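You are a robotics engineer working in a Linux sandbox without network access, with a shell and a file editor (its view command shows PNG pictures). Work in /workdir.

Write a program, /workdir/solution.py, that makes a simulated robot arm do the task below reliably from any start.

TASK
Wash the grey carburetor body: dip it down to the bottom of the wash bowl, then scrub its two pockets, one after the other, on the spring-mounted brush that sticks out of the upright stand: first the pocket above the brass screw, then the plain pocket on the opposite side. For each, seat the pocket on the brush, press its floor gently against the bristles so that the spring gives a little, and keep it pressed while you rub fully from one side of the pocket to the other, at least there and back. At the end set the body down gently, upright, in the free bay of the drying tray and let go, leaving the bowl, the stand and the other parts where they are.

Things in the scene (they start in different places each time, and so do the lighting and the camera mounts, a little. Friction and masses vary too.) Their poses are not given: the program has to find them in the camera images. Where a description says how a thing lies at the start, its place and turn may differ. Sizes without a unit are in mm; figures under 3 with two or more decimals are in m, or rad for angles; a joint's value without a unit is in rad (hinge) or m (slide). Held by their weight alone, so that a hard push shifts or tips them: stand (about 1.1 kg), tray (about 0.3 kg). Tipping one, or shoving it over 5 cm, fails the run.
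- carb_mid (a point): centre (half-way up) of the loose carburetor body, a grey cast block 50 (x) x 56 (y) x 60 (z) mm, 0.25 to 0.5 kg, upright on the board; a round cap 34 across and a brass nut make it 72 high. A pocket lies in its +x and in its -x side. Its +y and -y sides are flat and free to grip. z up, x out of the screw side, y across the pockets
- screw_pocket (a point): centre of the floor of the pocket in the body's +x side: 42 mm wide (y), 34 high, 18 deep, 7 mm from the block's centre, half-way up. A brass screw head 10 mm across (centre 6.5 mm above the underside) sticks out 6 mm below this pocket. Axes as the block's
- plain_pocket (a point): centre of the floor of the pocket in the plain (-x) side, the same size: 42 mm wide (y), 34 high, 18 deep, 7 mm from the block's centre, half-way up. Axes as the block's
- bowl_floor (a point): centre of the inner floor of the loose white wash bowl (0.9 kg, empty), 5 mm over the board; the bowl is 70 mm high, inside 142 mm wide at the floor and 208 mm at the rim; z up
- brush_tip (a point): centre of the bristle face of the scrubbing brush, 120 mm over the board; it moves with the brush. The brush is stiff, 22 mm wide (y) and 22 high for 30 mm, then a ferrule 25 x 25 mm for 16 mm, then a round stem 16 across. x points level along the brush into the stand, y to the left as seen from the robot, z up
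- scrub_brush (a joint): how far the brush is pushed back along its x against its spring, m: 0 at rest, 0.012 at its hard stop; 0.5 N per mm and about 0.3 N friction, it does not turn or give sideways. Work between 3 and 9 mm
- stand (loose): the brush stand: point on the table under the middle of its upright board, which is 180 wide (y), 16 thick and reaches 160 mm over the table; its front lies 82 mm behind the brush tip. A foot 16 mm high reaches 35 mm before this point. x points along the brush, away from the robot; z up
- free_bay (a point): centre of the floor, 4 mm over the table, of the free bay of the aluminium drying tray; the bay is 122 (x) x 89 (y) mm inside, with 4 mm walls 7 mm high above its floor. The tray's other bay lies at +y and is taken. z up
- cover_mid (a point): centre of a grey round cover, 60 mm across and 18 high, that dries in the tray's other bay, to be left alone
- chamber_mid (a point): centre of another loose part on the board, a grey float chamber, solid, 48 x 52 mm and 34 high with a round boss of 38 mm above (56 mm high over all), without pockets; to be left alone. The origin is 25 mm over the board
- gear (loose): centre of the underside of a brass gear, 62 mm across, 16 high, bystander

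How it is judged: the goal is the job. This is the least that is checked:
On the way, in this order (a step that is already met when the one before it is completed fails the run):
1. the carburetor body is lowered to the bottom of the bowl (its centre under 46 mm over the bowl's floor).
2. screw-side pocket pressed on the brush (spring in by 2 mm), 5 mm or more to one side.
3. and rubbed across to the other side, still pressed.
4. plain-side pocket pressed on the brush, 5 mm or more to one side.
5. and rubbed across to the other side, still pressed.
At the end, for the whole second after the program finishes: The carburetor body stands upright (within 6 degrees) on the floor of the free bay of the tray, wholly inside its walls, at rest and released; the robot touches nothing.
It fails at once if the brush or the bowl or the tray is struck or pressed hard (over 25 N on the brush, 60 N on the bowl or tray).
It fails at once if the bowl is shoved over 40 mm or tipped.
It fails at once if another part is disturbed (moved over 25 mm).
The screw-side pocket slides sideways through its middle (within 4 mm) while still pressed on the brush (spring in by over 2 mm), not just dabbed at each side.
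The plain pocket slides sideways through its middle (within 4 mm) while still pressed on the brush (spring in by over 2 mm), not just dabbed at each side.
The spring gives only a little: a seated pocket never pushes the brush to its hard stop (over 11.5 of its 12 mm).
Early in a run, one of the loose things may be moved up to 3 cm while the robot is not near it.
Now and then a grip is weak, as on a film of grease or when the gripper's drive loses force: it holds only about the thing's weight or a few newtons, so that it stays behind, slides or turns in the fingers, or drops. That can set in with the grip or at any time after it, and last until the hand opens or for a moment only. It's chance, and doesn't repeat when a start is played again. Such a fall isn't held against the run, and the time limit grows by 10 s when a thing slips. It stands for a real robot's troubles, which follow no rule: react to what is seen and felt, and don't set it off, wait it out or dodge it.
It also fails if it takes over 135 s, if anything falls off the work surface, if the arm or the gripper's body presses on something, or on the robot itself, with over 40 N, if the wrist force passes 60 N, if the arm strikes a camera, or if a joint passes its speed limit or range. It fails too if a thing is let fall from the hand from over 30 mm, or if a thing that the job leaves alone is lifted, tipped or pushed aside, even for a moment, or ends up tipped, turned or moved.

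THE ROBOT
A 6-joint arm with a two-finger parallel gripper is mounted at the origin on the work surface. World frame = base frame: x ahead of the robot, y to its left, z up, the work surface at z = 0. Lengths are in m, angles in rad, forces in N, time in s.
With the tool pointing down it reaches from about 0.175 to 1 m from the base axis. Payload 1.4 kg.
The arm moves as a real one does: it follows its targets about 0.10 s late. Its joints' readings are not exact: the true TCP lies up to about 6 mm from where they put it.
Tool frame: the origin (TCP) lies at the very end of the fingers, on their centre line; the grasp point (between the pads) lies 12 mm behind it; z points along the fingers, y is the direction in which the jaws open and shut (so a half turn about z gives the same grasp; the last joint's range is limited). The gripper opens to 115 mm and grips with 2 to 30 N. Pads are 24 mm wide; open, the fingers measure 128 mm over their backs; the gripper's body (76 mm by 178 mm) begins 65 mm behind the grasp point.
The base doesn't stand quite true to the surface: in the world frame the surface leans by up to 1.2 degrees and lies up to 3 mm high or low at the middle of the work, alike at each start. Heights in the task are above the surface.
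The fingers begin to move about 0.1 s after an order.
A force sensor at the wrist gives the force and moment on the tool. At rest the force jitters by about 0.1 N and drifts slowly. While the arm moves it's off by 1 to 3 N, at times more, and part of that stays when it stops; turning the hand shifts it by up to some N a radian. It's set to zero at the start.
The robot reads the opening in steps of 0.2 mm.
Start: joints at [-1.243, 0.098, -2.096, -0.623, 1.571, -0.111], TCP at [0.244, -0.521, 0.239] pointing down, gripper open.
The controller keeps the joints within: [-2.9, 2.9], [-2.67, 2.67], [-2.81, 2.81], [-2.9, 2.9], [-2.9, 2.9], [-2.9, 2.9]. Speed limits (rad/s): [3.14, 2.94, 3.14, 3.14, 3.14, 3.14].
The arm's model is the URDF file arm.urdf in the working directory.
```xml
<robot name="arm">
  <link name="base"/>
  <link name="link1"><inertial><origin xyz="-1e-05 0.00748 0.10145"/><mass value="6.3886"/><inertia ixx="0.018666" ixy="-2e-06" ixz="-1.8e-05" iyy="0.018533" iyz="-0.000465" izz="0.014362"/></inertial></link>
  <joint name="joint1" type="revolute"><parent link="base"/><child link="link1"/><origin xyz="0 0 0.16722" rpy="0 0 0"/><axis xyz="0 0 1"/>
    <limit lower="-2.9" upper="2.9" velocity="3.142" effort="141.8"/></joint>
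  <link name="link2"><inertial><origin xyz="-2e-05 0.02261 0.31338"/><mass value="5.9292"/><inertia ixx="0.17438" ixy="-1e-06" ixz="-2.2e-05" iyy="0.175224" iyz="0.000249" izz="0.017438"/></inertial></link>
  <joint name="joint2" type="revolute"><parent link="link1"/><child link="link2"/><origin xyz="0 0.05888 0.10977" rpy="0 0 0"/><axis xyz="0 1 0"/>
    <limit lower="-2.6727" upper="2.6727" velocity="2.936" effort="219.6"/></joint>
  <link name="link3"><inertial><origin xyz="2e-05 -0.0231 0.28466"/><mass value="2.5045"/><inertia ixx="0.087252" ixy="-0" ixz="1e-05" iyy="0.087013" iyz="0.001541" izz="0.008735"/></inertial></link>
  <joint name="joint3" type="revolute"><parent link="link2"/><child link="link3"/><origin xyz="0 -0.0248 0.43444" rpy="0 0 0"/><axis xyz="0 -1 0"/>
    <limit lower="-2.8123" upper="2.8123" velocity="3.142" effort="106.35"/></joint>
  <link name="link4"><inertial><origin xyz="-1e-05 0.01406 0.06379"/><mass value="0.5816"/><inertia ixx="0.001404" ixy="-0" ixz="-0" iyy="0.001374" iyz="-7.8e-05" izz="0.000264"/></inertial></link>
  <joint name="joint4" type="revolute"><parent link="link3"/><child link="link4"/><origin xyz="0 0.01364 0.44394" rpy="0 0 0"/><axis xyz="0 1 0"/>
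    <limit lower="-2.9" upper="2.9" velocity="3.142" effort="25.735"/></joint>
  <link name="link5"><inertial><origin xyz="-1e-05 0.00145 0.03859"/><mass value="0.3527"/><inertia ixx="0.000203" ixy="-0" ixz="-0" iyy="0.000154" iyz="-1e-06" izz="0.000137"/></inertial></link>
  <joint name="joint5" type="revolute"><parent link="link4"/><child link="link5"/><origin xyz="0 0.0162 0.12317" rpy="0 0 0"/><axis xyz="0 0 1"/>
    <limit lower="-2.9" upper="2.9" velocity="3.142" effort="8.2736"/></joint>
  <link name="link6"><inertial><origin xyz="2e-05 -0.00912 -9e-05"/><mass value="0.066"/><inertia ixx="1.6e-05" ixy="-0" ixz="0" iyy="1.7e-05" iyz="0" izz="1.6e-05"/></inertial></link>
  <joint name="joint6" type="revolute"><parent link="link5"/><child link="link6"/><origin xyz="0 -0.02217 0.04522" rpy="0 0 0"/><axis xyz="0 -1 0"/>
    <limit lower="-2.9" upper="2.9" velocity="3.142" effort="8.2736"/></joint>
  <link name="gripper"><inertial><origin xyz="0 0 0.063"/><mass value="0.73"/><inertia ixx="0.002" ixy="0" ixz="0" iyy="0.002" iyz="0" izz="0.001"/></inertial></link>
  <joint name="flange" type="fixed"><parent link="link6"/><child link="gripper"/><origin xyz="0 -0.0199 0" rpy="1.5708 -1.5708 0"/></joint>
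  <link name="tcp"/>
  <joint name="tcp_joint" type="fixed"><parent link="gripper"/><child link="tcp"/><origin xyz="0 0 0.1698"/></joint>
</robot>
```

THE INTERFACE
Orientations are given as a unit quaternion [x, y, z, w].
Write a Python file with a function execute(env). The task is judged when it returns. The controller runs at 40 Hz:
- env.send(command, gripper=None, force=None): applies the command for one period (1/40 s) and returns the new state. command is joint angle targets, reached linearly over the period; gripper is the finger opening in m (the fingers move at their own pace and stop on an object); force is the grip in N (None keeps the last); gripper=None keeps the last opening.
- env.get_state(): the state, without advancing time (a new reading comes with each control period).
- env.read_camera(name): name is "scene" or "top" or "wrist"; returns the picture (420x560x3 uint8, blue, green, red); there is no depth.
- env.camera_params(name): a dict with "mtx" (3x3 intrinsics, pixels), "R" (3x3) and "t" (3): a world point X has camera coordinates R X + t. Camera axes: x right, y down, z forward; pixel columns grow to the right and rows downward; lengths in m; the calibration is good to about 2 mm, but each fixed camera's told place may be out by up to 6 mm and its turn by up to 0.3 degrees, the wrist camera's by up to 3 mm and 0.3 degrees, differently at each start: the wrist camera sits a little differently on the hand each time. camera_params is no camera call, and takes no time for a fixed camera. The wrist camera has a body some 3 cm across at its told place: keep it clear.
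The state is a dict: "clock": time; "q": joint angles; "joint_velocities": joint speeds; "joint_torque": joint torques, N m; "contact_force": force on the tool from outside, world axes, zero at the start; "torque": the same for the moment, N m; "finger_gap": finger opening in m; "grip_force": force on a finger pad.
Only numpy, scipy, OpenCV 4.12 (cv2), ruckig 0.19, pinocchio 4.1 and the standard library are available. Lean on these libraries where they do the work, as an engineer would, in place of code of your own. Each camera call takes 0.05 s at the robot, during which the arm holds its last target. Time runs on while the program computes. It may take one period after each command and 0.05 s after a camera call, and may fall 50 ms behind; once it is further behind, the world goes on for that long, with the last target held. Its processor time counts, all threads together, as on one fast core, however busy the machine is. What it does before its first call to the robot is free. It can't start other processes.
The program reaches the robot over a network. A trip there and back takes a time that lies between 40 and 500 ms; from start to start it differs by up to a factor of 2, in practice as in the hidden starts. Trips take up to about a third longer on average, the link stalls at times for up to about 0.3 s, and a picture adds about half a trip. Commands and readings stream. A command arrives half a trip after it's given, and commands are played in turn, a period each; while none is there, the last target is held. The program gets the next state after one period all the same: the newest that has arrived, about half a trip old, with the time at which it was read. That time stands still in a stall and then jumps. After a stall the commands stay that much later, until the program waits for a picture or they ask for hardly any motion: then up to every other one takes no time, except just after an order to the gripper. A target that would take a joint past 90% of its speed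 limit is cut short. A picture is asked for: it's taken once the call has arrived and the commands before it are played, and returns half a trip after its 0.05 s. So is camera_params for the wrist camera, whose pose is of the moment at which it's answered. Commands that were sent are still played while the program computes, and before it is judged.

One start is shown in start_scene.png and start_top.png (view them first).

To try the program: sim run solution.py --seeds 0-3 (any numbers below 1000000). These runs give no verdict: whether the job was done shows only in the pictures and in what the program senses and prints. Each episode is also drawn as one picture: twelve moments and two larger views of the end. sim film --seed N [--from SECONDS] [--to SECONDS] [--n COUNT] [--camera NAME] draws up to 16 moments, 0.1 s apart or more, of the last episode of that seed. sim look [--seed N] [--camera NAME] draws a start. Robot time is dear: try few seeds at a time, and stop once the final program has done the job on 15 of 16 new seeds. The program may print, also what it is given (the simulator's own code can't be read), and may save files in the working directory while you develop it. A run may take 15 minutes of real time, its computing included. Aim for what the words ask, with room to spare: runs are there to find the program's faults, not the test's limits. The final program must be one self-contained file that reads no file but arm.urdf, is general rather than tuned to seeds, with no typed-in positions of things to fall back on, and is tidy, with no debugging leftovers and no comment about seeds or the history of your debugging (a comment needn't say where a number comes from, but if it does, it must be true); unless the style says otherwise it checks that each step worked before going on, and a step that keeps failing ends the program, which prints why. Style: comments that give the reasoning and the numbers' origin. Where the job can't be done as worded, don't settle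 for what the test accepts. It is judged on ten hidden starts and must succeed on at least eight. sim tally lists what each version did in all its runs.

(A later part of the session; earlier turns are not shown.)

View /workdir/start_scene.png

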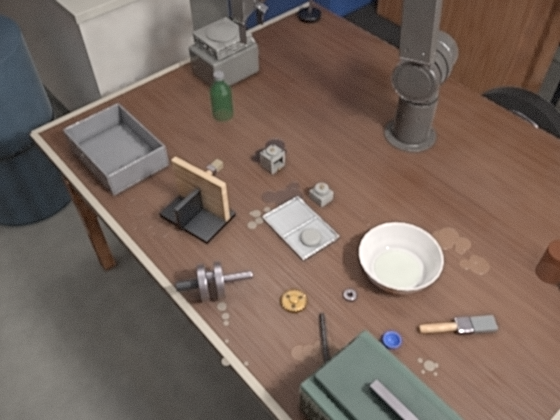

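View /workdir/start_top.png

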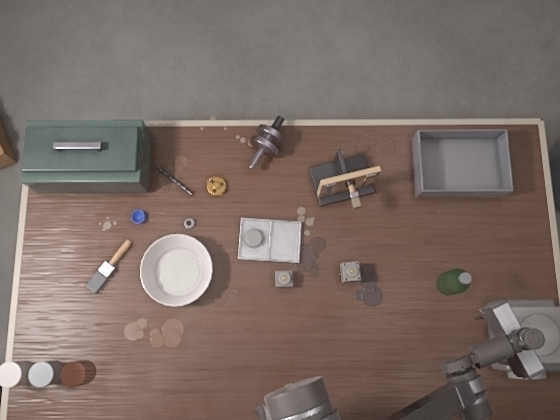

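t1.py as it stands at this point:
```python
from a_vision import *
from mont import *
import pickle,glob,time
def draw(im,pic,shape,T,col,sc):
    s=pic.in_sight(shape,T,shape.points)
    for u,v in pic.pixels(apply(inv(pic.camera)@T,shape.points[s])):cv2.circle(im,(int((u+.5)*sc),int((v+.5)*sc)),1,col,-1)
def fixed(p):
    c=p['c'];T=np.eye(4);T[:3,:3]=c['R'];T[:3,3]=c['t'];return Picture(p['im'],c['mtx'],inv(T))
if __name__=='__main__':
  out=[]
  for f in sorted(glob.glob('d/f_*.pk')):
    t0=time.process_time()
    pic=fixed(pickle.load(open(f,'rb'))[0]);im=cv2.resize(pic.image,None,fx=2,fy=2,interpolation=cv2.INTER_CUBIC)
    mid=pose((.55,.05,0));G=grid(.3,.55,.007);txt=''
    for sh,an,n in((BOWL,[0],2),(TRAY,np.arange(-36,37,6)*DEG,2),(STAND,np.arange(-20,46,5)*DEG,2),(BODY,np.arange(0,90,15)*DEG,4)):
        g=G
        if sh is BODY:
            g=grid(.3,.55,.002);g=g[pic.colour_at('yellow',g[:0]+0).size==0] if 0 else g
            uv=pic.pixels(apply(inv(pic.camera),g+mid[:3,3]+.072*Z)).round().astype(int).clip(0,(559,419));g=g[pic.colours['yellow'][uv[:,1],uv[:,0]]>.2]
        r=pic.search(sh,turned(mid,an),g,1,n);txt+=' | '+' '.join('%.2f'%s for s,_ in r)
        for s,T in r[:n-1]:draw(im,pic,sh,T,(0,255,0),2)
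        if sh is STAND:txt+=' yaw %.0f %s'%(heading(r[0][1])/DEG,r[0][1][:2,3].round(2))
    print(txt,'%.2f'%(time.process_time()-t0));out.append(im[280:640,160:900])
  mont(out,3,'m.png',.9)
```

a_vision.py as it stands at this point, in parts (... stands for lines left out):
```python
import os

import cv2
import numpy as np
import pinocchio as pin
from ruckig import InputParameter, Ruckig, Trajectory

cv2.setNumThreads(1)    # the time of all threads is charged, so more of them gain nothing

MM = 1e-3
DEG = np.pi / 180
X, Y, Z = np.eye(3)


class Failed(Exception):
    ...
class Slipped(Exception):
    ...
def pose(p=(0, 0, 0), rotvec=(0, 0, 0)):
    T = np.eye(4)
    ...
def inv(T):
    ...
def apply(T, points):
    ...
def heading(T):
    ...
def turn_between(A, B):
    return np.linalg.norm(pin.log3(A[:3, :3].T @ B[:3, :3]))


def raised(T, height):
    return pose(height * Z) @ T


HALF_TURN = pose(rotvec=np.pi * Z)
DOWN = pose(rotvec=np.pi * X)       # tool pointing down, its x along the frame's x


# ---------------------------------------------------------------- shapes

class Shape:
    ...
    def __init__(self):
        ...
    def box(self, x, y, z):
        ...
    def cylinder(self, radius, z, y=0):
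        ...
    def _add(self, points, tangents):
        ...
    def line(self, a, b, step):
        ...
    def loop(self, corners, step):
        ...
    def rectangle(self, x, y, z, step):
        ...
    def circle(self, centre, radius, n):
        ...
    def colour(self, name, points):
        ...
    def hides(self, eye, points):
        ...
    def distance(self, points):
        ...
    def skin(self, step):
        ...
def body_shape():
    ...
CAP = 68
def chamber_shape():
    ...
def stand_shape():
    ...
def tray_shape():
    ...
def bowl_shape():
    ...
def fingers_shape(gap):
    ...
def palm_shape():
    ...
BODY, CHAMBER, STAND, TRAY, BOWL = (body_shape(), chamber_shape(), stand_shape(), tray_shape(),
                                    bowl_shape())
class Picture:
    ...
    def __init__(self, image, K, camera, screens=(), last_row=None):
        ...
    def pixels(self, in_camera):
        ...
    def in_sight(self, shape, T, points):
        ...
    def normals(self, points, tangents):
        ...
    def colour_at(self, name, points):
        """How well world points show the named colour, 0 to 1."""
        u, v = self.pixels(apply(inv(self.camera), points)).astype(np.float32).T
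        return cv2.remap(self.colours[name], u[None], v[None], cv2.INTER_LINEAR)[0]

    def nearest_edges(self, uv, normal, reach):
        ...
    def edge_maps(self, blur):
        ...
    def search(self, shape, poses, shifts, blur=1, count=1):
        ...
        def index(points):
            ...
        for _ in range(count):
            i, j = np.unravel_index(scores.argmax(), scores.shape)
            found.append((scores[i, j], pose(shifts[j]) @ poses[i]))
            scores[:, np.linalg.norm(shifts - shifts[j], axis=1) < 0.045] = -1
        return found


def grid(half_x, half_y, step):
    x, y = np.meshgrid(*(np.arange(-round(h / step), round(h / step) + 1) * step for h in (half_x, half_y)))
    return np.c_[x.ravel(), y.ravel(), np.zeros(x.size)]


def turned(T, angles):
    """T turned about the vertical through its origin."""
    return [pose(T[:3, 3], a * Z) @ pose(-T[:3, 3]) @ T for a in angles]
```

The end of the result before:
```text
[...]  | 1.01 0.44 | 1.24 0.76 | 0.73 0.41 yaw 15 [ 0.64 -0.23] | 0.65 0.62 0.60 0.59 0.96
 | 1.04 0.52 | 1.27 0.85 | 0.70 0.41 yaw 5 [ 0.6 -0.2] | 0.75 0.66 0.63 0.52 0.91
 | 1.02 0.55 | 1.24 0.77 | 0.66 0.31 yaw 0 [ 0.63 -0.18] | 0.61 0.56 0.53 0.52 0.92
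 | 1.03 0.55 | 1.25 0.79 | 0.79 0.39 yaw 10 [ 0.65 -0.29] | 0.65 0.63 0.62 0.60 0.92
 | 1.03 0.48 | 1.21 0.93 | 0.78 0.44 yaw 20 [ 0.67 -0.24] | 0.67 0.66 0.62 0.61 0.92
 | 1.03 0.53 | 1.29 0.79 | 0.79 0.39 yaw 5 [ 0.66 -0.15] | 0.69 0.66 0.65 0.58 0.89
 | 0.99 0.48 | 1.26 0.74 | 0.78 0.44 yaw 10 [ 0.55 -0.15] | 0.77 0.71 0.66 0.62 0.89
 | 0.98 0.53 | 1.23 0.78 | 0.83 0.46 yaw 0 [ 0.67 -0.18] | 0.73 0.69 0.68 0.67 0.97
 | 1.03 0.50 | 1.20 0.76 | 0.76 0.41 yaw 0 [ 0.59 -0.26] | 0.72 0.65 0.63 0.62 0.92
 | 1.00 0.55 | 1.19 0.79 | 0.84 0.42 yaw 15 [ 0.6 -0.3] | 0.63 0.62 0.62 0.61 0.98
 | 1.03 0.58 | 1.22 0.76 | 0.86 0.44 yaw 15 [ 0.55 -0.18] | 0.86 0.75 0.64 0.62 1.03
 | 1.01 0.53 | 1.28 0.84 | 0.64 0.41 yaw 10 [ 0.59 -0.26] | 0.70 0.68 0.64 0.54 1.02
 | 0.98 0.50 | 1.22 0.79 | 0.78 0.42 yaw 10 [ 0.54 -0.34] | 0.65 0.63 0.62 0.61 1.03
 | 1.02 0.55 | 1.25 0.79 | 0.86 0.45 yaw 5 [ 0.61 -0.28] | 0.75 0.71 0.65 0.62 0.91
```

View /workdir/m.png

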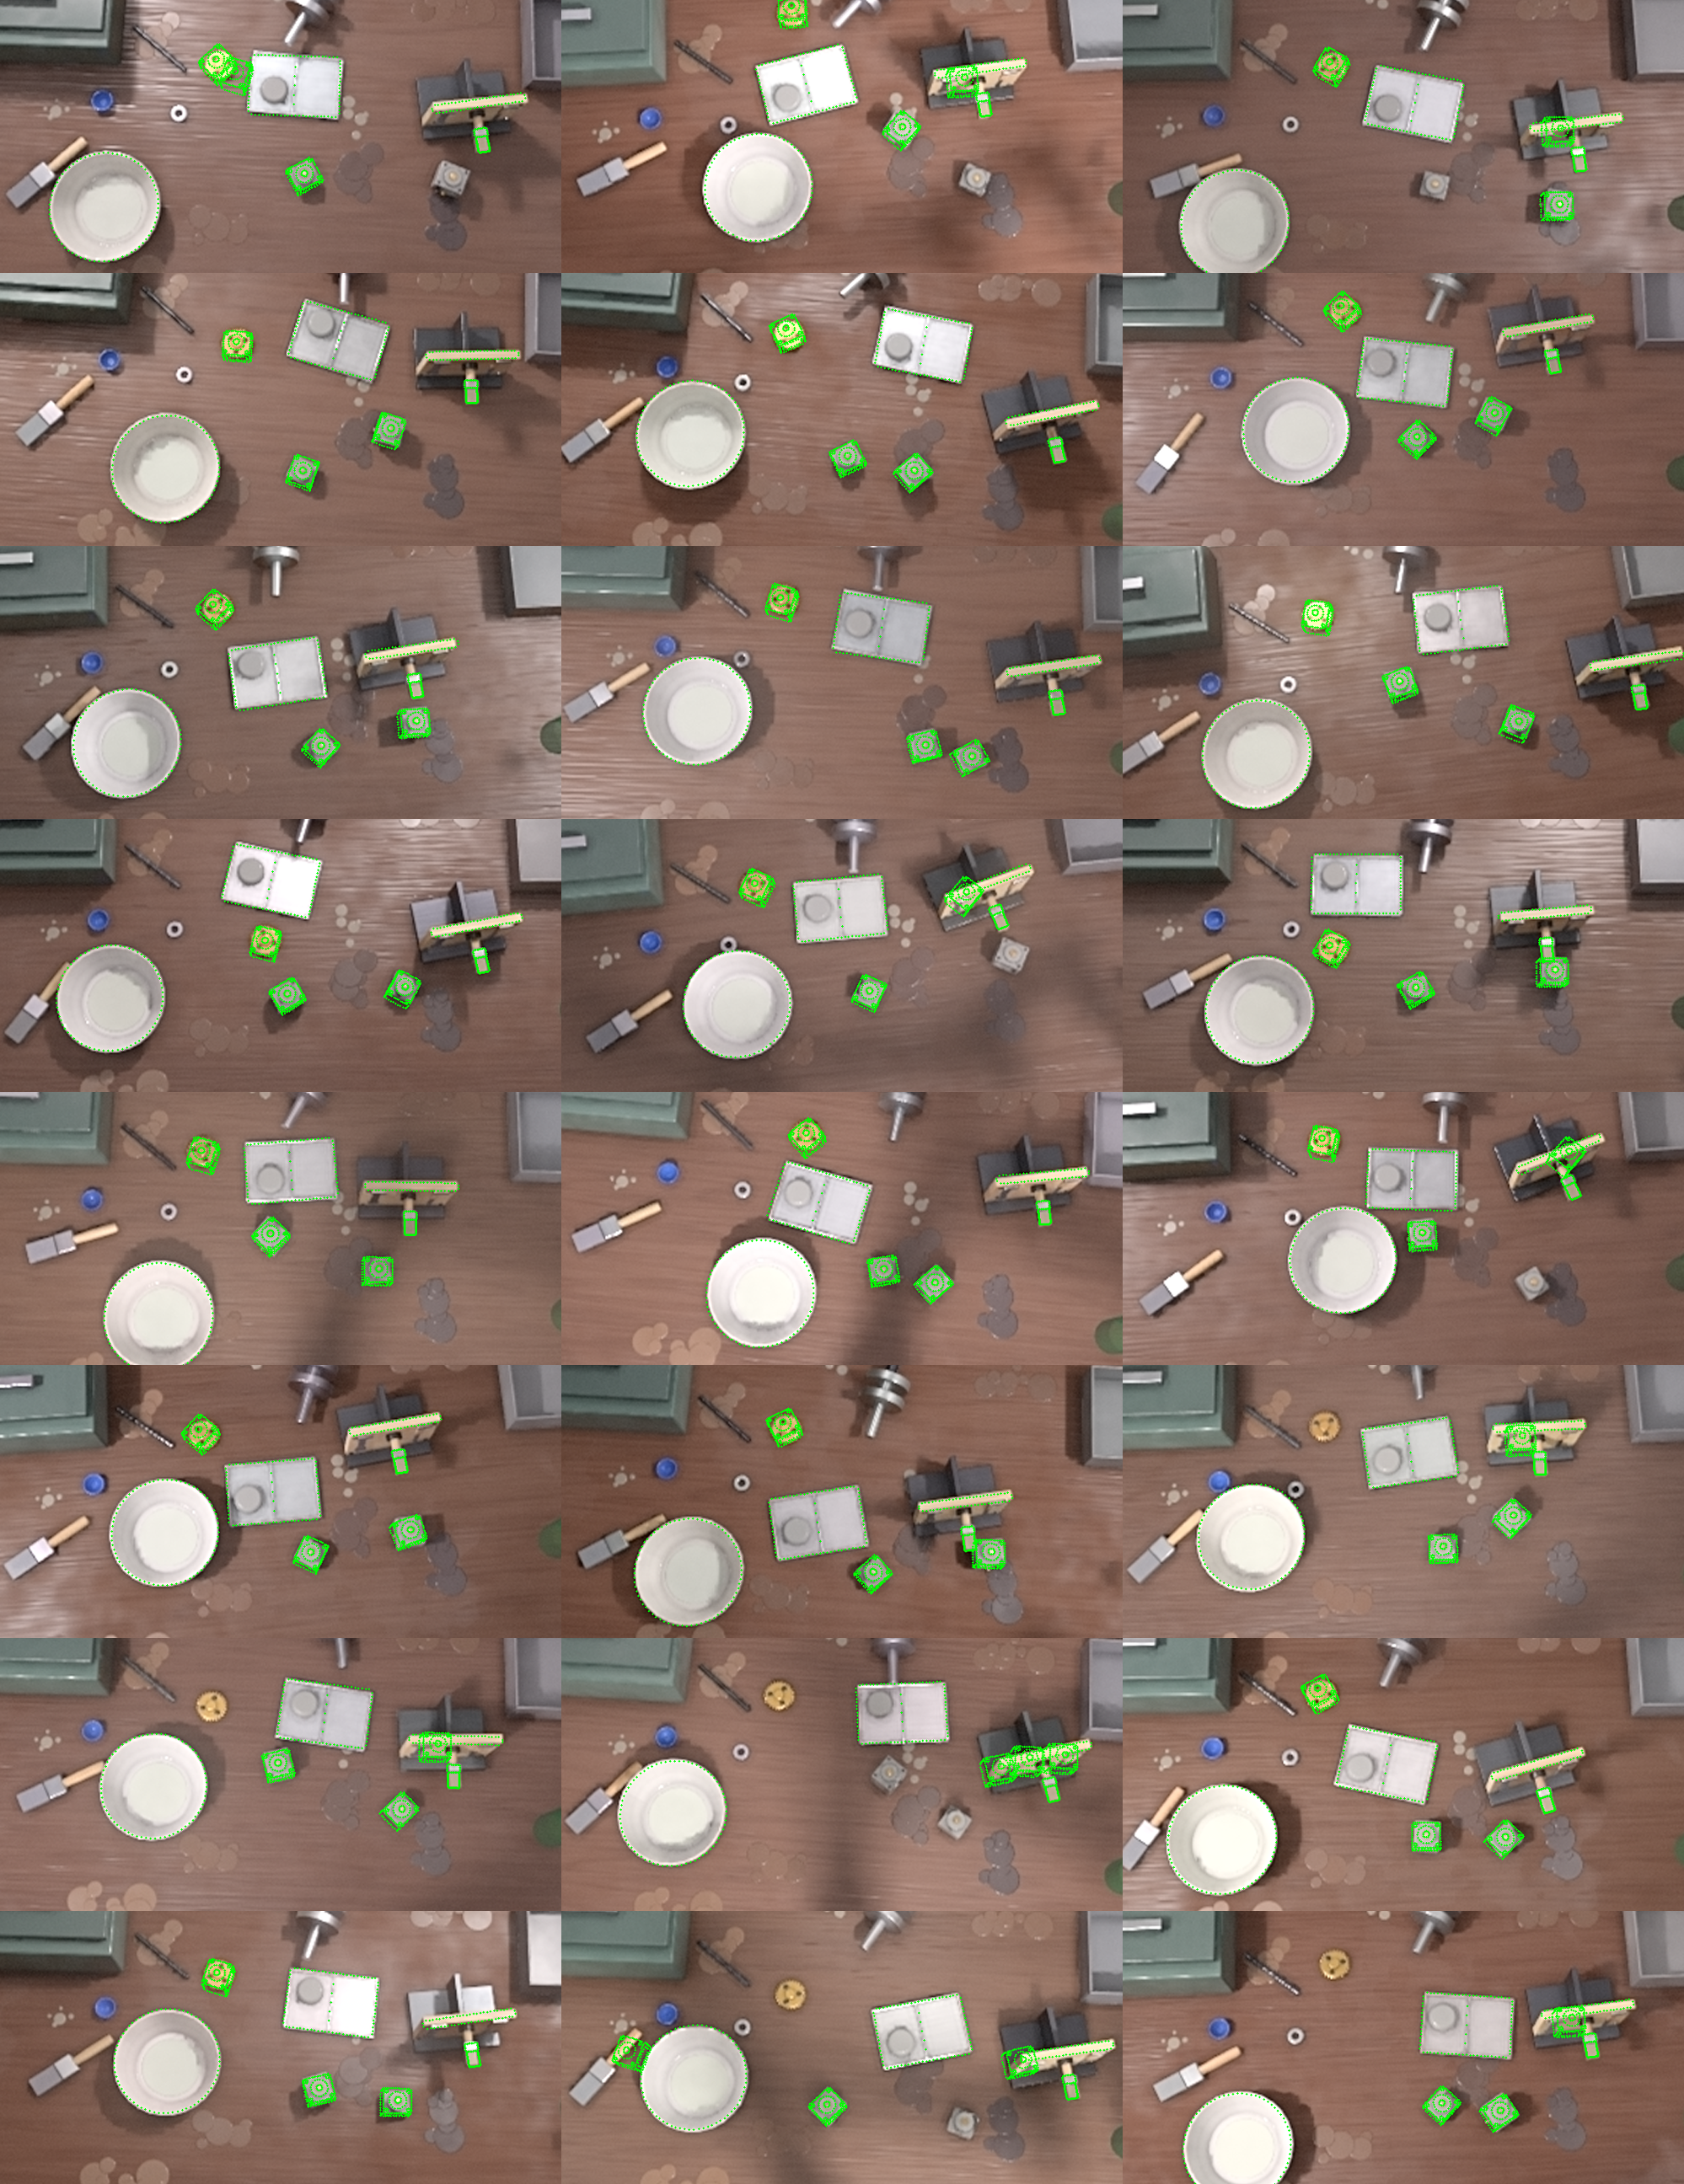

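```bash
cd /workdir; cat > t2.py <<'E'
from t1 import *
def nuts(pic,n):
    b,g,r=cv2.split(pic.image.astype(np.float32));light=(b+g+r)/3
    ring=np.zeros((15,15),np.float32);yy,xx=np.mgrid[-7:8,-7:8];rr=np.hypot(xx,yy);ring[(rr>3.5)&(rr<6.6)]=1;ring/=ring.sum()
    warm=r-b
    c=cv2.GaussianBlur(warm,(0,0),1)-cv2.filter2D(warm,-1,ring)
    gr=cv2.filter2D(pic.colours['grey'],-1,ring);L=cv2.filter2D(light,-1,ring)
    s=c.clip(0)*gr*gr;s[:130]=0;s[330:]=0;s[:,:90]=0;s[:,470:]=0;o=[]
    for i in range(n):
        v,u=np.unravel_index(s.argmax(),s.shape);o.append((u,v,s[v,u],c[v,u],gr[v,u],L[v,u],pic.colours['yellow'][v,u],pic.image[v,u],pic.image[v-4,u]));cv2.circle(s,(int(u),int(v)),12,0,-1)
    return o
for f in sorted(glob.glob('d/f_*.pk')):
    pic=fixed(pickle.load(open(f,'rb'))[0])
    print(' | '.join('%d,%d s%.0f c%.0f g%.2f L%.0f y%.1f %s%s'%o for o in nuts(pic,3)))
E
python3 t2.py
```

```text
280,254 s25 c35 g0.84 L168 y0.8 [185 216 241][163 170 182] | 378,256 s25 c34 g0.86 L157 y0.7 [162 190 214][158 165 175] | 367,209 s7 c23 g0.56 L131 y0.8 [198 226 249][82 84 90]
304,223 s25 c31 g0.89 L196 y0.8 [174 203 226][198 207 216] | 353,257 s21 c29 g0.85 L177 y0.7 [180 208 229][173 181 192] | 330,186 s8 c15 g0.72 L151 y0.6 [204 228 247][69 69 71]
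368,274 s28 c34 g0.91 L171 y0.8 [206 236 255][173 179 187] | 286,261 s21 c27 g0.87 L161 y0.5 [176 200 221][160 167 176] | 378,235 s14 c33 g0.66 L151 y0.4 [141 165 196][159 183 213]
337,242 s23 c26 g0.93 L162 y0.6 [156 180 198][166 172 178] | 279,269 s21 c26 g0.89 L169 y0.6 [161 185 205][171 178 185] | 363,193 s6 c20 g0.54 L119 y0.7 [182 208 231][77 78 82]
312,270 s27 c31 g0.93 L165 y0.8 [159 187 206][173 180 187] | 268,260 s21 c27 g0.89 L177 y0.7 [155 182 200][175 182 190] | 404,247 s6 c24 g0.51 L97 y0.3 [ 85 105 130][ 99 117 140]
325,232 s20 c27 g0.85 L147 y0.5 [143 167 187][148 154 163] | 274,248 s18 c24 g0.85 L155 y0.4 [153 175 194][146 153 164] | 114,255 s4 c20 g0.45 L172 y0.3 [152 174 202][155 178 210]
354,255 s29 c35 g0.92 L170 y0.7 [183 211 235][173 180 189] | 291,271 s25 c30 g0.90 L170 y0.5 [153 178 201][171 177 185] | 350,222 s12 c33 g0.61 L126 y0.5 [161 186 214][159 176 198]
319,270 s22 c28 g0.89 L160 y0.5 [161 184 206][164 168 176] | 351,278 s20 c28 g0.85 L157 y0.5 [150 174 196][156 161 170] | 404,232 s6 c30 g0.43 L100 y0.5 [157 183 211][149 168 190]
262,229 s23 c30 g0.88 L166 y0.7 [182 210 232][168 178 188] | 341,255 s20 c26 g0.88 L164 y0.5 [142 166 186][160 168 177] | 396,217 s6 c19 g0.56 L140 y1.0 [191 222 242][71 72 77]
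269,255 s21 c27 g0.88 L157 y0.5 [152 176 197][162 168 177] | 347,250 s20 c28 g0.85 L159 y0.6 [170 195 217][161 170 182] | 368,213 s7 c25 g0.53 L158 y0.8 [184 213 238][148 146 156]
282,253 s22 c28 g0.89 L178 y0.3 [160 182 204][178 184 194] | 377,228 s18 c25 g0.86 L172 y0.3 [148 168 190][176 181 192] | 339,189 s5 c19 g0.50 L155 y1.0 [201 233 255][56 62 69]
273,251 s23 c31 g0.86 L168 y0.7 [174 202 225][163 171 182] | 364,240 s21 c30 g0.84 L156 y0.7 [179 207 230][152 165 179] | 332,203 s7 c22 g0.57 L144 y0.5 [188 212 236][132 133 141]
258,233 s19 c23 g0.91 L174 y0.4 [141 162 180][176 183 192] | 329,256 s16 c21 g0.87 L144 y0.4 [144 164 181][127 134 142] | 101,139 s3 c4 g0.94 L118 y0.0 [190 183 192][64 62 62]
326,265 s24 c30 g0.89 L165 y0.6 [157 183 205][158 164 172] | 292,256 s22 c30 g0.86 L156 y0.5 [150 174 197][151 157 167] | 395,210 s5 c24 g0.45 L121 y0.5 [145 170 196][134 160 185]
277,232 s25 c32 g0.87 L167 y0.6 [164 191 215][169 176 186] | 351,265 s22 c30 g0.85 L162 y0.5 [155 180 203][158 166 176] | 341,188 s6 c21 g0.52 L126 y0.7 [196 223 247][68 69 74]
350,248 s24 c30 g0.90 L168 y0.6 [162 187 208][170 174 182] | 285,263 s23 c29 g0.89 L173 y0.6 [155 180 201][167 175 186] | 312,183 s5 c23 g0.48 L130 y0.5 [190 215 243][81 81 88]
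363,263 s28 c33 g0.92 L169 y1.0 [204 236 255][163 174 183] | 285,276 s25 c29 g0.92 L162 y0.7 [171 198 217][161 169 177] | 347,243 s9 c29 g0.57 L129 y0.7 [176 203 230][179 204 230]
337,239 s25 c31 g0.90 L178 y0.6 [172 198 222][180 189 199] | 291,259 s23 c29 g0.89 L188 y0.5 [164 189 212][185 194 204] | 327,182 s10 c26 g0.60 L156 y1.0 [192 229 253][ 98 106 113]
263,222 s24 c29 g0.90 L173 y0.6 [174 200 221][175 183 193] | 345,252 s22 c30 g0.87 L176 y0.6 [179 205 228][166 175 186] | 378,220 s9 c33 g0.53 L137 y0.6 [173 202 235][171 198 228]
296,228 s21 c27 g0.88 L141 y0.6 [137 162 181][141 148 156] | 340,260 s18 c23 g0.88 L178 y0.5 [166 189 208][167 176 186] | 400,229 s6 c29 g0.44 L128 y0.6 [175 203 236][153 177 204]
280,269 s28 c34 g0.90 L187 y0.9 [182 214 237][187 195 202] | 332,271 s25 c31 g0.90 L185 y0.8 [186 215 237][174 182 191] | 355,236 s11 c40 g0.53 L135 y0.5 [166 194 233][157 177 206]
290,256 s24 c33 g0.86 L175 y0.8 [191 221 245][178 186 197] | 342,265 s22 c30 g0.86 L179 y0.8 [199 229 251][173 184 196] | 362,211 s9 c23 g0.61 L174 y0.4 [195 218 244][189 190 196]
255,268 s22 c27 g0.90 L158 y0.7 [163 189 208][155 166 175] | 345,278 s18 c23 g0.88 L159 y0.6 [119 143 161][168 176 183] | 414,246 s5 c31 g0.41 L134 y0.9 [193 226 255][202 232 255]
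329,271 s23 c29 g0.89 L175 y0.8 [153 182 203][177 187 196] | 290,266 s20 c27 g0.86 L184 y0.9 [174 204 224][181 190 199] | 360,207 s8 c25 g0.55 L151 y1.0 [190 224 250][80 82 88]
```

```bash
cd /workdir; python3 - <<'E'
s=open('a_vision.py').read()
s=s.replace('''

def grid(half_x''','''
    def fit(self, shape, T, sigma, reaches=(6, 4, 3, 2, 2)):
        """Pull the shape's edges onto the picture's, from pose T that is good to `sigma` (see
        `nudged`). Returns the Fit, whose `support` is the share of edge points that found an edge."""
        seen = self.in_sight(shape, T, shape.points)
        if seen.sum() < 25:
            return Fit(T, 0.0, 0, None, None)
        to_camera, start, change = inv(self.camera), T, np.zeros(6)
        for reach in reaches:
            arms = shape.points[seen] @ T[:3, :3].T
            points = apply(to_camera, arms + T[:3, 3])
            uv, normal = self.normals(points, shape.tangents[seen] @ (to_camera @ T)[:3, :3].T)
            miss, contrast = self.nearest_edges(uv, normal, reach)
            pull = normal * np.diag(self.K)[:2] / points[:, 2:]
            pull = np.c_[pull, -(pull * points[:, :2]).sum(1) / points[:, 2]] @ to_camera[:3, :3]
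            J = np.c_[pull, np.cross(arms, pull)]           # pixels per shift and turn
            step = np.zeros(6)
            for _ in range(4):
                # Cauchy weights. A point counts as good to 1 pixel, far more than its scatter,
                # because all points of an edge share that edge's bias.
                weight = (np.clip((contrast - 3) / 10, 0, 1)
                          / (1 + ((miss - J @ step) / (0.25 * reach)) ** 2))
                information, gradient = J.T @ (weight[:, None] * J), J.T @ (weight * miss)
                step = np.linalg.solve(information + np.diag(sigma ** -2), gradient - change / sigma ** 2)
            measured_at, change = T, change + step
            T = nudged(start, change)
        support = np.mean((np.abs(miss - J @ step) < 1) & (contrast > 5))
        covariance = inv(information + np.diag((5 * sigma) ** -2))
        return Fit(T, support, seen.sum(), nudged(measured_at, covariance @ gradient), covariance)

    def brass_nuts(self, places, count):
        """The likeliest of the places for a grey part with a brass nut on top: a warm spot within
        a ring of grey, 15 mm out."""
        angles = np.arange(12) * np.pi / 6
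        ring = 15 * MM * np.c_[np.cos(angles), np.sin(angles), 0 * angles]
        warm = sum(self.colour_at("warm", places + r) for r in ring) / len(ring)
        grey = sum(self.colour_at("grey", places + r) for r in ring) / len(ring)
        score = (self.colour_at("warm", places) - warm).clip(0) * grey ** 2
        found = []
        for _ in range(count):
            found.append(places[score.argmax()])
            score[np.linalg.norm(places - found[-1], axis=1) < 0.045] = -1
        return found


# `measured` and `covariance` are what the picture alone says, without the pull towards the start.
Fit = namedtuple("Fit", "pose support count measured covariance")


def grid(half_x''')
s=s.replace("import os\n","import os\nfrom collections import namedtuple\n")
s=s.replace('''        u, v = self.pixels(apply(inv(self.camera), points)).astype(np.float32).T
        return cv2.remap(self.colours[name], u[None], v[None], cv2.INTER_LINEAR)[0]''','''        u, v = self.pixels(apply(inv(self.camera), points)).T
        return map_coordinates(self.colours[name], [v, u], order=1)''')
s=s.replace('"""How well world points show the named colour, 0 to 1."""','"""How well world points show the named colour."""')
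s=s.replace("Trajectory\n","Trajectory\nfrom scipy.ndimage import map_coordinates\n",1)
s=s.replace('''            "bright":''','''            "warm": r - b,
            "bright":''')
s=s.replace('''HALF_TURN =''','''def nudged(T, change):
    """T shifted by change[:3] and turned about its own origin by change[3:], in its parent's axes."""
    N = pose(T[:3, 3] + change[:3], change[3:])
    N[:3, :3] = N[:3, :3] @ T[:3, :3]
    return N


def nudge_between(A, B):
    return np.r_[B[:3, 3] - A[:3, 3], pin.log3(B[:3, :3] @ A[:3, :3].T)]


def spread(shift_mm, turn_deg):
    """Standard deviations for the six numbers of a nudge."""
    return np.r_[np.broadcast_to(shift_mm, 3) * MM, np.broadcast_to(turn_deg, 3) * DEG]


HALF_TURN =''')
open('a_vision.py','w').write(s)
E
cat > b_world.py <<'E'


# ---------------------------------------------------------------- what is known of the cell

WORK_MIDDLE = np.array([0.55, 0.05, 0.0])           # middle and half size of the part of the table
WORK_HALF = (0.30, 0.55)                            # that is searched for the things
ON_TABLE = spread((15, 15, 0.5), (0.1, 0.1, 8))     # a thing newly found: anywhere near, but level
IN_FINGERS = spread((8, 0.3, 8), (0.4, 10, 0.4))    # the flat jaws leave it only three freedoms
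VIEW_NOISE = spread(0.2, 0.1)                       # what the model leaves unexplained in any view


class World:
    """Kalman filter over the arm's joint offsets, the wrist camera's seat, the lean of the table
    and the poses of the things. Every wrist picture refines them all together, so a thing seen
    from one hand pose is still hit from another. Poses are in the table's frame: like the
    base frame, but with z = 0 on the surface. The pose "held" is in the tool frame."""

    NAMES = ("joints", "mount", "lean", "body", "held", "chamber", "stand", "tray", "bowl")

    def __init__(self, model):
        self.model, self.data, self.frame = model, model.createData(), model.getFrameId("tcp")
        self.slot = {name: slice(6 * i, 6 * i + 6) for i, name in enumerate(self.NAMES)}
        self.x = np.zeros(6 * len(self.NAMES))
        self.P = np.zeros((len(self.x),) * 2)
        self.anchor = {}
        self.reset("joints", None, np.full(6, 0.003))       # 6 mm at the TCP, shared by the joints

    def calibrate(self, told_mount):
        """The spreads are about half the worst errors that the task states."""
        self.reset("mount", told_mount, spread(1.7, 0.2))
        self.reset("lean", pose(WORK_MIDDLE), spread((0, 0, 2), (0.7, 0.7, 0)))

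    def reset(self, name, T, sigma):
        slot = self.slot[name]
        self.anchor[name], self.x[slot] = T, 0
        self.P[slot], self.P[:, slot] = 0, 0
        self.P[slot, slot] = np.diag(sigma ** 2)

    def loosen(self, name, sigma):
        self.P[self.slot[name], self.slot[name]] += np.diag(sigma ** 2)

    def __getitem__(self, name):
        return nudged(self.anchor[name], self.x[self.slot[name]])

    def flange(self, q):
        """The TCP in the base frame as the bare joint readings put it."""
        pin.framesForwardKinematics(self.model, self.data, q)
        return self.data.oMf[self.frame].homogeneous.copy()

    def base(self):
        return self["lean"] @ pose(-WORK_MIDDLE)

    def tcp(self, q):
        return self.base() @ self.flange(q + self.x[:6])

    def camera(self, q):
        return self.tcp(q) @ self["mount"]

    def solve(self, T, q):
        """Joint readings that put the TCP at T, by Newton steps from q; None if there are none."""
        goal, q = inv(self.base()) @ T, q + self.x[:6]
        for _ in range(25):
            error = pin.log6(pin.SE3(inv(self.flange(q)) @ goal)).vector
            if np.abs(error).max() < 1e-6:
                return q - self.x[:6]
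            J = pin.computeFrameJacobian(self.model, self.data, q, self.frame)
            step = np.linalg.solve(J.T @ J + 1e-6 * np.eye(6), J.T @ error)
            q = q + step / max(1, 2 * np.abs(step).max())
        return None

    def update(self, name, q, camera, fit, gate=np.inf):
        """Take in a fit made in a wrist picture at joints q, whose camera was put at `camera`.
        Refuses, and returns False, if its squared Mahalanobis distance is beyond the gate."""
        def residual():
            thing = self.tcp(q) @ self["held"] if name == "held" else self[name]
            return nudge_between(fit.measured, camera @ inv(self.camera(q)) @ thing)

        miss, H = residual(), np.zeros((6, len(self.x)))
        for block in ("joints", "mount", "lean", name):
            for i in range(len(self.x))[self.slot[block]]:
                self.x[i] += 1e-6
                H[:, i] = (residual() - miss) / 1e-6
                self.x[i] -= 1e-6
        S = H @ self.P @ H.T + fit.covariance + np.diag(VIEW_NOISE ** 2)
        self.nis = miss @ np.linalg.solve(S, miss)
        if self.nis > gate:
            return False
        gain = self.P @ H.T @ inv(S)
        self.x -= gain @ miss
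        self.P -= gain @ S @ gain.T
        return True
E
cat > t3.py <<'E'
exec(open('a_vision.py').read()+open('b_world.py').read())
from t1 import draw,fixed,mont
import pickle,sys
np.set_printoptions(precision=2,suppress=True,linewidth=170)
out=[]
for k in (0,1):
    P,L=pickle.load(open(f'd/s{k}.pk','rb'))
    w=World(pin.buildModelFromUrdf('arm.urdf'));print(P[2]['c']['mtx'].ravel())
    w.calibrate(inv(w.flange(P[2]['q']))@fixed(P[2]).camera)
    c=P[0]['c'];top=Picture(P[0]['im'],c['mtx'],fixed(P[0]).camera);mid=pose(WORK_MIDDLE);G=grid(*WORK_HALF,.007)
    SH=dict(bowl=BOWL,tray=TRAY,stand=STAND,body=BODY,chamber=CHAMBER)
    for n,an in(('bowl',[0]),('tray',np.arange(-36,37,6)*DEG),('stand',np.arange(-20,46,5)*DEG)):
        w.reset(n,top.search(SH[n],turned(mid,an),G)[0][1],ON_TABLE)
    N=top.brass_nuts(WORK_MIDDLE+grid(*WORK_HALF,.003)+.064*Z,2);N.sort(key=lambda p:p[1]*(1 if k==0 else -1))
    for n,p in zip(('body','chamber'),N):w.reset(n,pose(p*(1,1,0)),ON_TABLE)
    seen=set()
    for p in P[3:]:
        q=p['q'];pic=Picture(p['im'],p['c']['mtx'],w.camera(q),[(w.tcp(q),fingers_shape(.115)),(w['stand'],STAND)],385)
        im=cv2.resize(pic.image,None,fx=2,fy=2,interpolation=cv2.INTER_CUBIC)
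        for n,sh in SH.items():
            if pic.in_sight(sh,w[n],sh.points).sum()<60:continue
            T=w[n]
            if n not in seen:
                an=np.arange(0,180,6)*DEG if n in('body','chamber') else np.arange(-6,7,2)*DEG
                s,T=pic.search(sh,turned(T,an),grid(.03,.03,.003),2)[0]
            f=pic.fit(sh,T,spread((8,8,4),(1,1,4)))
            if f.support>.5:
                if n not in seen:w.reset(n,pose(f.pose[:3,3]*(1,1,0),heading(f.pose)*Z),ON_TABLE);seen.add(n)
                w.update(n,q,pic.camera,f)
            print(n,'%.2f %d nis %.1f'%(f.support,f.count,w.nis),f.measured[:3,3]*1e3,np.sqrt(np.diag(f.covariance))[:3]*1e3,w[n][:3,3]*1e3,'%.1f'%(heading(f.pose)/DEG))
            draw(im,pic,sh,f.pose,(0,255,0),2)
        out.append(im[:780]);print()
    print(w.x[:18].reshape(3,6)*1e3,np.sqrt(np.diag(w.P))[:18].reshape(3,6)*1e3)
mont(out[:6],2,'m0.png',.9);mont(out[6:],2,'m1.png',.9)
E
python3 t3.py
```

View /workdir/m1.png

```text
[308.56   0.   278.18   0.   308.56 208.76   0.     0.     1.  ]
body 0.91 102 nis 2.6 [ 516.45 -133.89    5.37] [1.08 0.81 1.73] [ 515.75 -134.05    0.08] 130.5
chamber 0.93 84 nis 0.9 [460.96   8.68   6.2 ] [0.74 1.71 2.39] [459.72   8.83   0.05] 173.8

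stand 0.86 84 nis 4.9 [ 685.3  -185.73    0.15] [ 7.92 10.01  3.29] [ 673.47 -183.52   -0.17] 3.4
body 0.22 157 nis 4.9 [ 516.48 -132.26   -0.98] [1.34 1.09 4.73] [ 515.34 -133.91    0.18] 129.0
chamber 0.76 87 nis 1.7 [460.48   7.27   0.71] [1.16 2.05 2.66] [459.97   8.58   0.1 ] 173.3

body 0.13 149 nis 1.7 [ 517.99 -133.      2.55] [1.93 2.18 2.7 ] [ 515.31 -134.5     0.17] 128.4
chamber 0.81 90 nis 2.6 [460.78   7.79   0.36] [0.61 0.74 1.34] [461.87   8.31   0.13] 173.4

body 0.14 174 nis 2.6 [ 514.16 -135.35    3.16] [1.55 1.18 2.36] [ 516.75 -134.95    0.17] 128.8
chamber 0.67 91 nis 2.8 [464.71   8.27   1.94] [0.62 1.52 1.78] [463.27   7.25   0.16] 173.4

tray 0.96 75 nis 9.0 [677.41  24.11   6.58] [0.72 0.39 1.81] [678.38  25.32   0.37] 7.4
body 0.28 119 nis 9.0 [ 522.57 -138.28   -0.39] [3.   3.51 7.61] [ 518.44 -135.      0.14] 133.1
chamber 0.86 97 nis 4.6 [462.16   8.36  -1.16] [0.87 0.54 1.92] [462.94   7.63   0.05] 173.0

bowl 1.00 63 nis 0.2 [488.12 395.64  -0.23] [0.47 0.67 0.69] [488.33 395.61  -0.01] -0.0

[[-0.04  0.67 -2.81 -1.05 -0.31  1.92]
 [ 0.73  0.95  1.39 -2.55  3.32  2.33]
 [ 0.    0.   -2.19 -9.7  -0.26  0.  ]] [[2.89 2.48 1.92 2.02 2.01 2.39]
 [0.64 0.61 1.41 1.8  1.91 2.48]
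 [0.   0.   1.5  1.95 4.02 0.  ]]
[308.56   0.   278.18   0.   308.56 208.76   0.     0.     1.  ]
stand 0.84 81 nis 0.6 [ 548.58 -175.24   -0.45] [8.69 9.46 3.47] [ 548.32 -181.78   -0.01] 15.1
body 0.89 157 nis 5.2 [424.59  32.89   5.81] [0.63 1.16 1.34] [423.57  32.22   0.16] 86.0
chamber 0.81 99 nis 1.8 [ 420.74 -126.24    4.57] [0.43 0.58 2.13] [ 419.44 -126.75    0.12] 36.7

stand 0.83 143 nis 5.0 [ 546.27 -182.59    2.64] [2.15 4.18 1.36] [ 546.97 -182.32    0.06] 15.3
body 0.24 174 nis 5.0 [426.17  32.22   1.87] [2.58 2.9  3.38] [425.31  30.42   0.04] 78.1
chamber 0.95 94 nis 1.2 [ 418.4  -128.1     1.27] [1.32 0.85 2.36] [ 421.01 -128.84    0.17] 36.4

body 0.21 174 nis 1.2 [425.83  30.27   0.52] [0.9  2.05 2.1 ] [425.65  29.74   0.02] 85.7
chamber 0.92 87 nis 3.2 [ 422.16 -128.9     2.05] [0.62 0.68 1.21] [ 421.68 -128.3     0.38] 36.3

body 0.36 157 nis 3.2 [425.93  28.6    1.22] [0.68 2.11 1.8 ] [426.33  30.26  -0.01] 83.4
chamber 0.92 91 nis 4.1 [ 422.78 -125.01    2.01] [0.43 0.5  1.1 ] [ 423.36 -126.83    0.5 ] 35.8

tray 0.95 85 nis 9.5 [572.46  66.12   4.62] [0.24 0.38 1.05] [572.83  67.68   0.37] -13.3
body 0.21 174 nis 9.5 [427.58  36.43  -2.01] [3.31 2.32 3.96] [428.35  32.26  -0.09] 83.3
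chamber 0.77 69 nis 3.7 [ 424.37 -125.62    2.83] [1.27 0.87 2.1 ] [ 422.66 -126.15    0.32] 35.9

bowl 1.00 67 nis 1.9 [423.27 435.23  -2.55] [0.42 0.46 0.59] [424.24 435.37  -0.16] -4.0
body 0.22 79 nis 1.9 [426.85  26.13  -2.43] [1.24 5.66 7.38] [427.94  31.91  -0.05] 87.2

[[  0.07   1.82  -0.35  -1.23  -0.96   1.61]
 [  1.23  -1.     2.44  -1.93   3.69   2.48]
 [  0.     0.    -3.33 -12.35   3.44   0.  ]] [[2.92 2.42 1.78 2.01 1.84 2.37]
 [0.54 0.6  1.39 1.85 1.71 2.44]
 [0.   0.   1.47 1.48 3.28 0.  ]]
```

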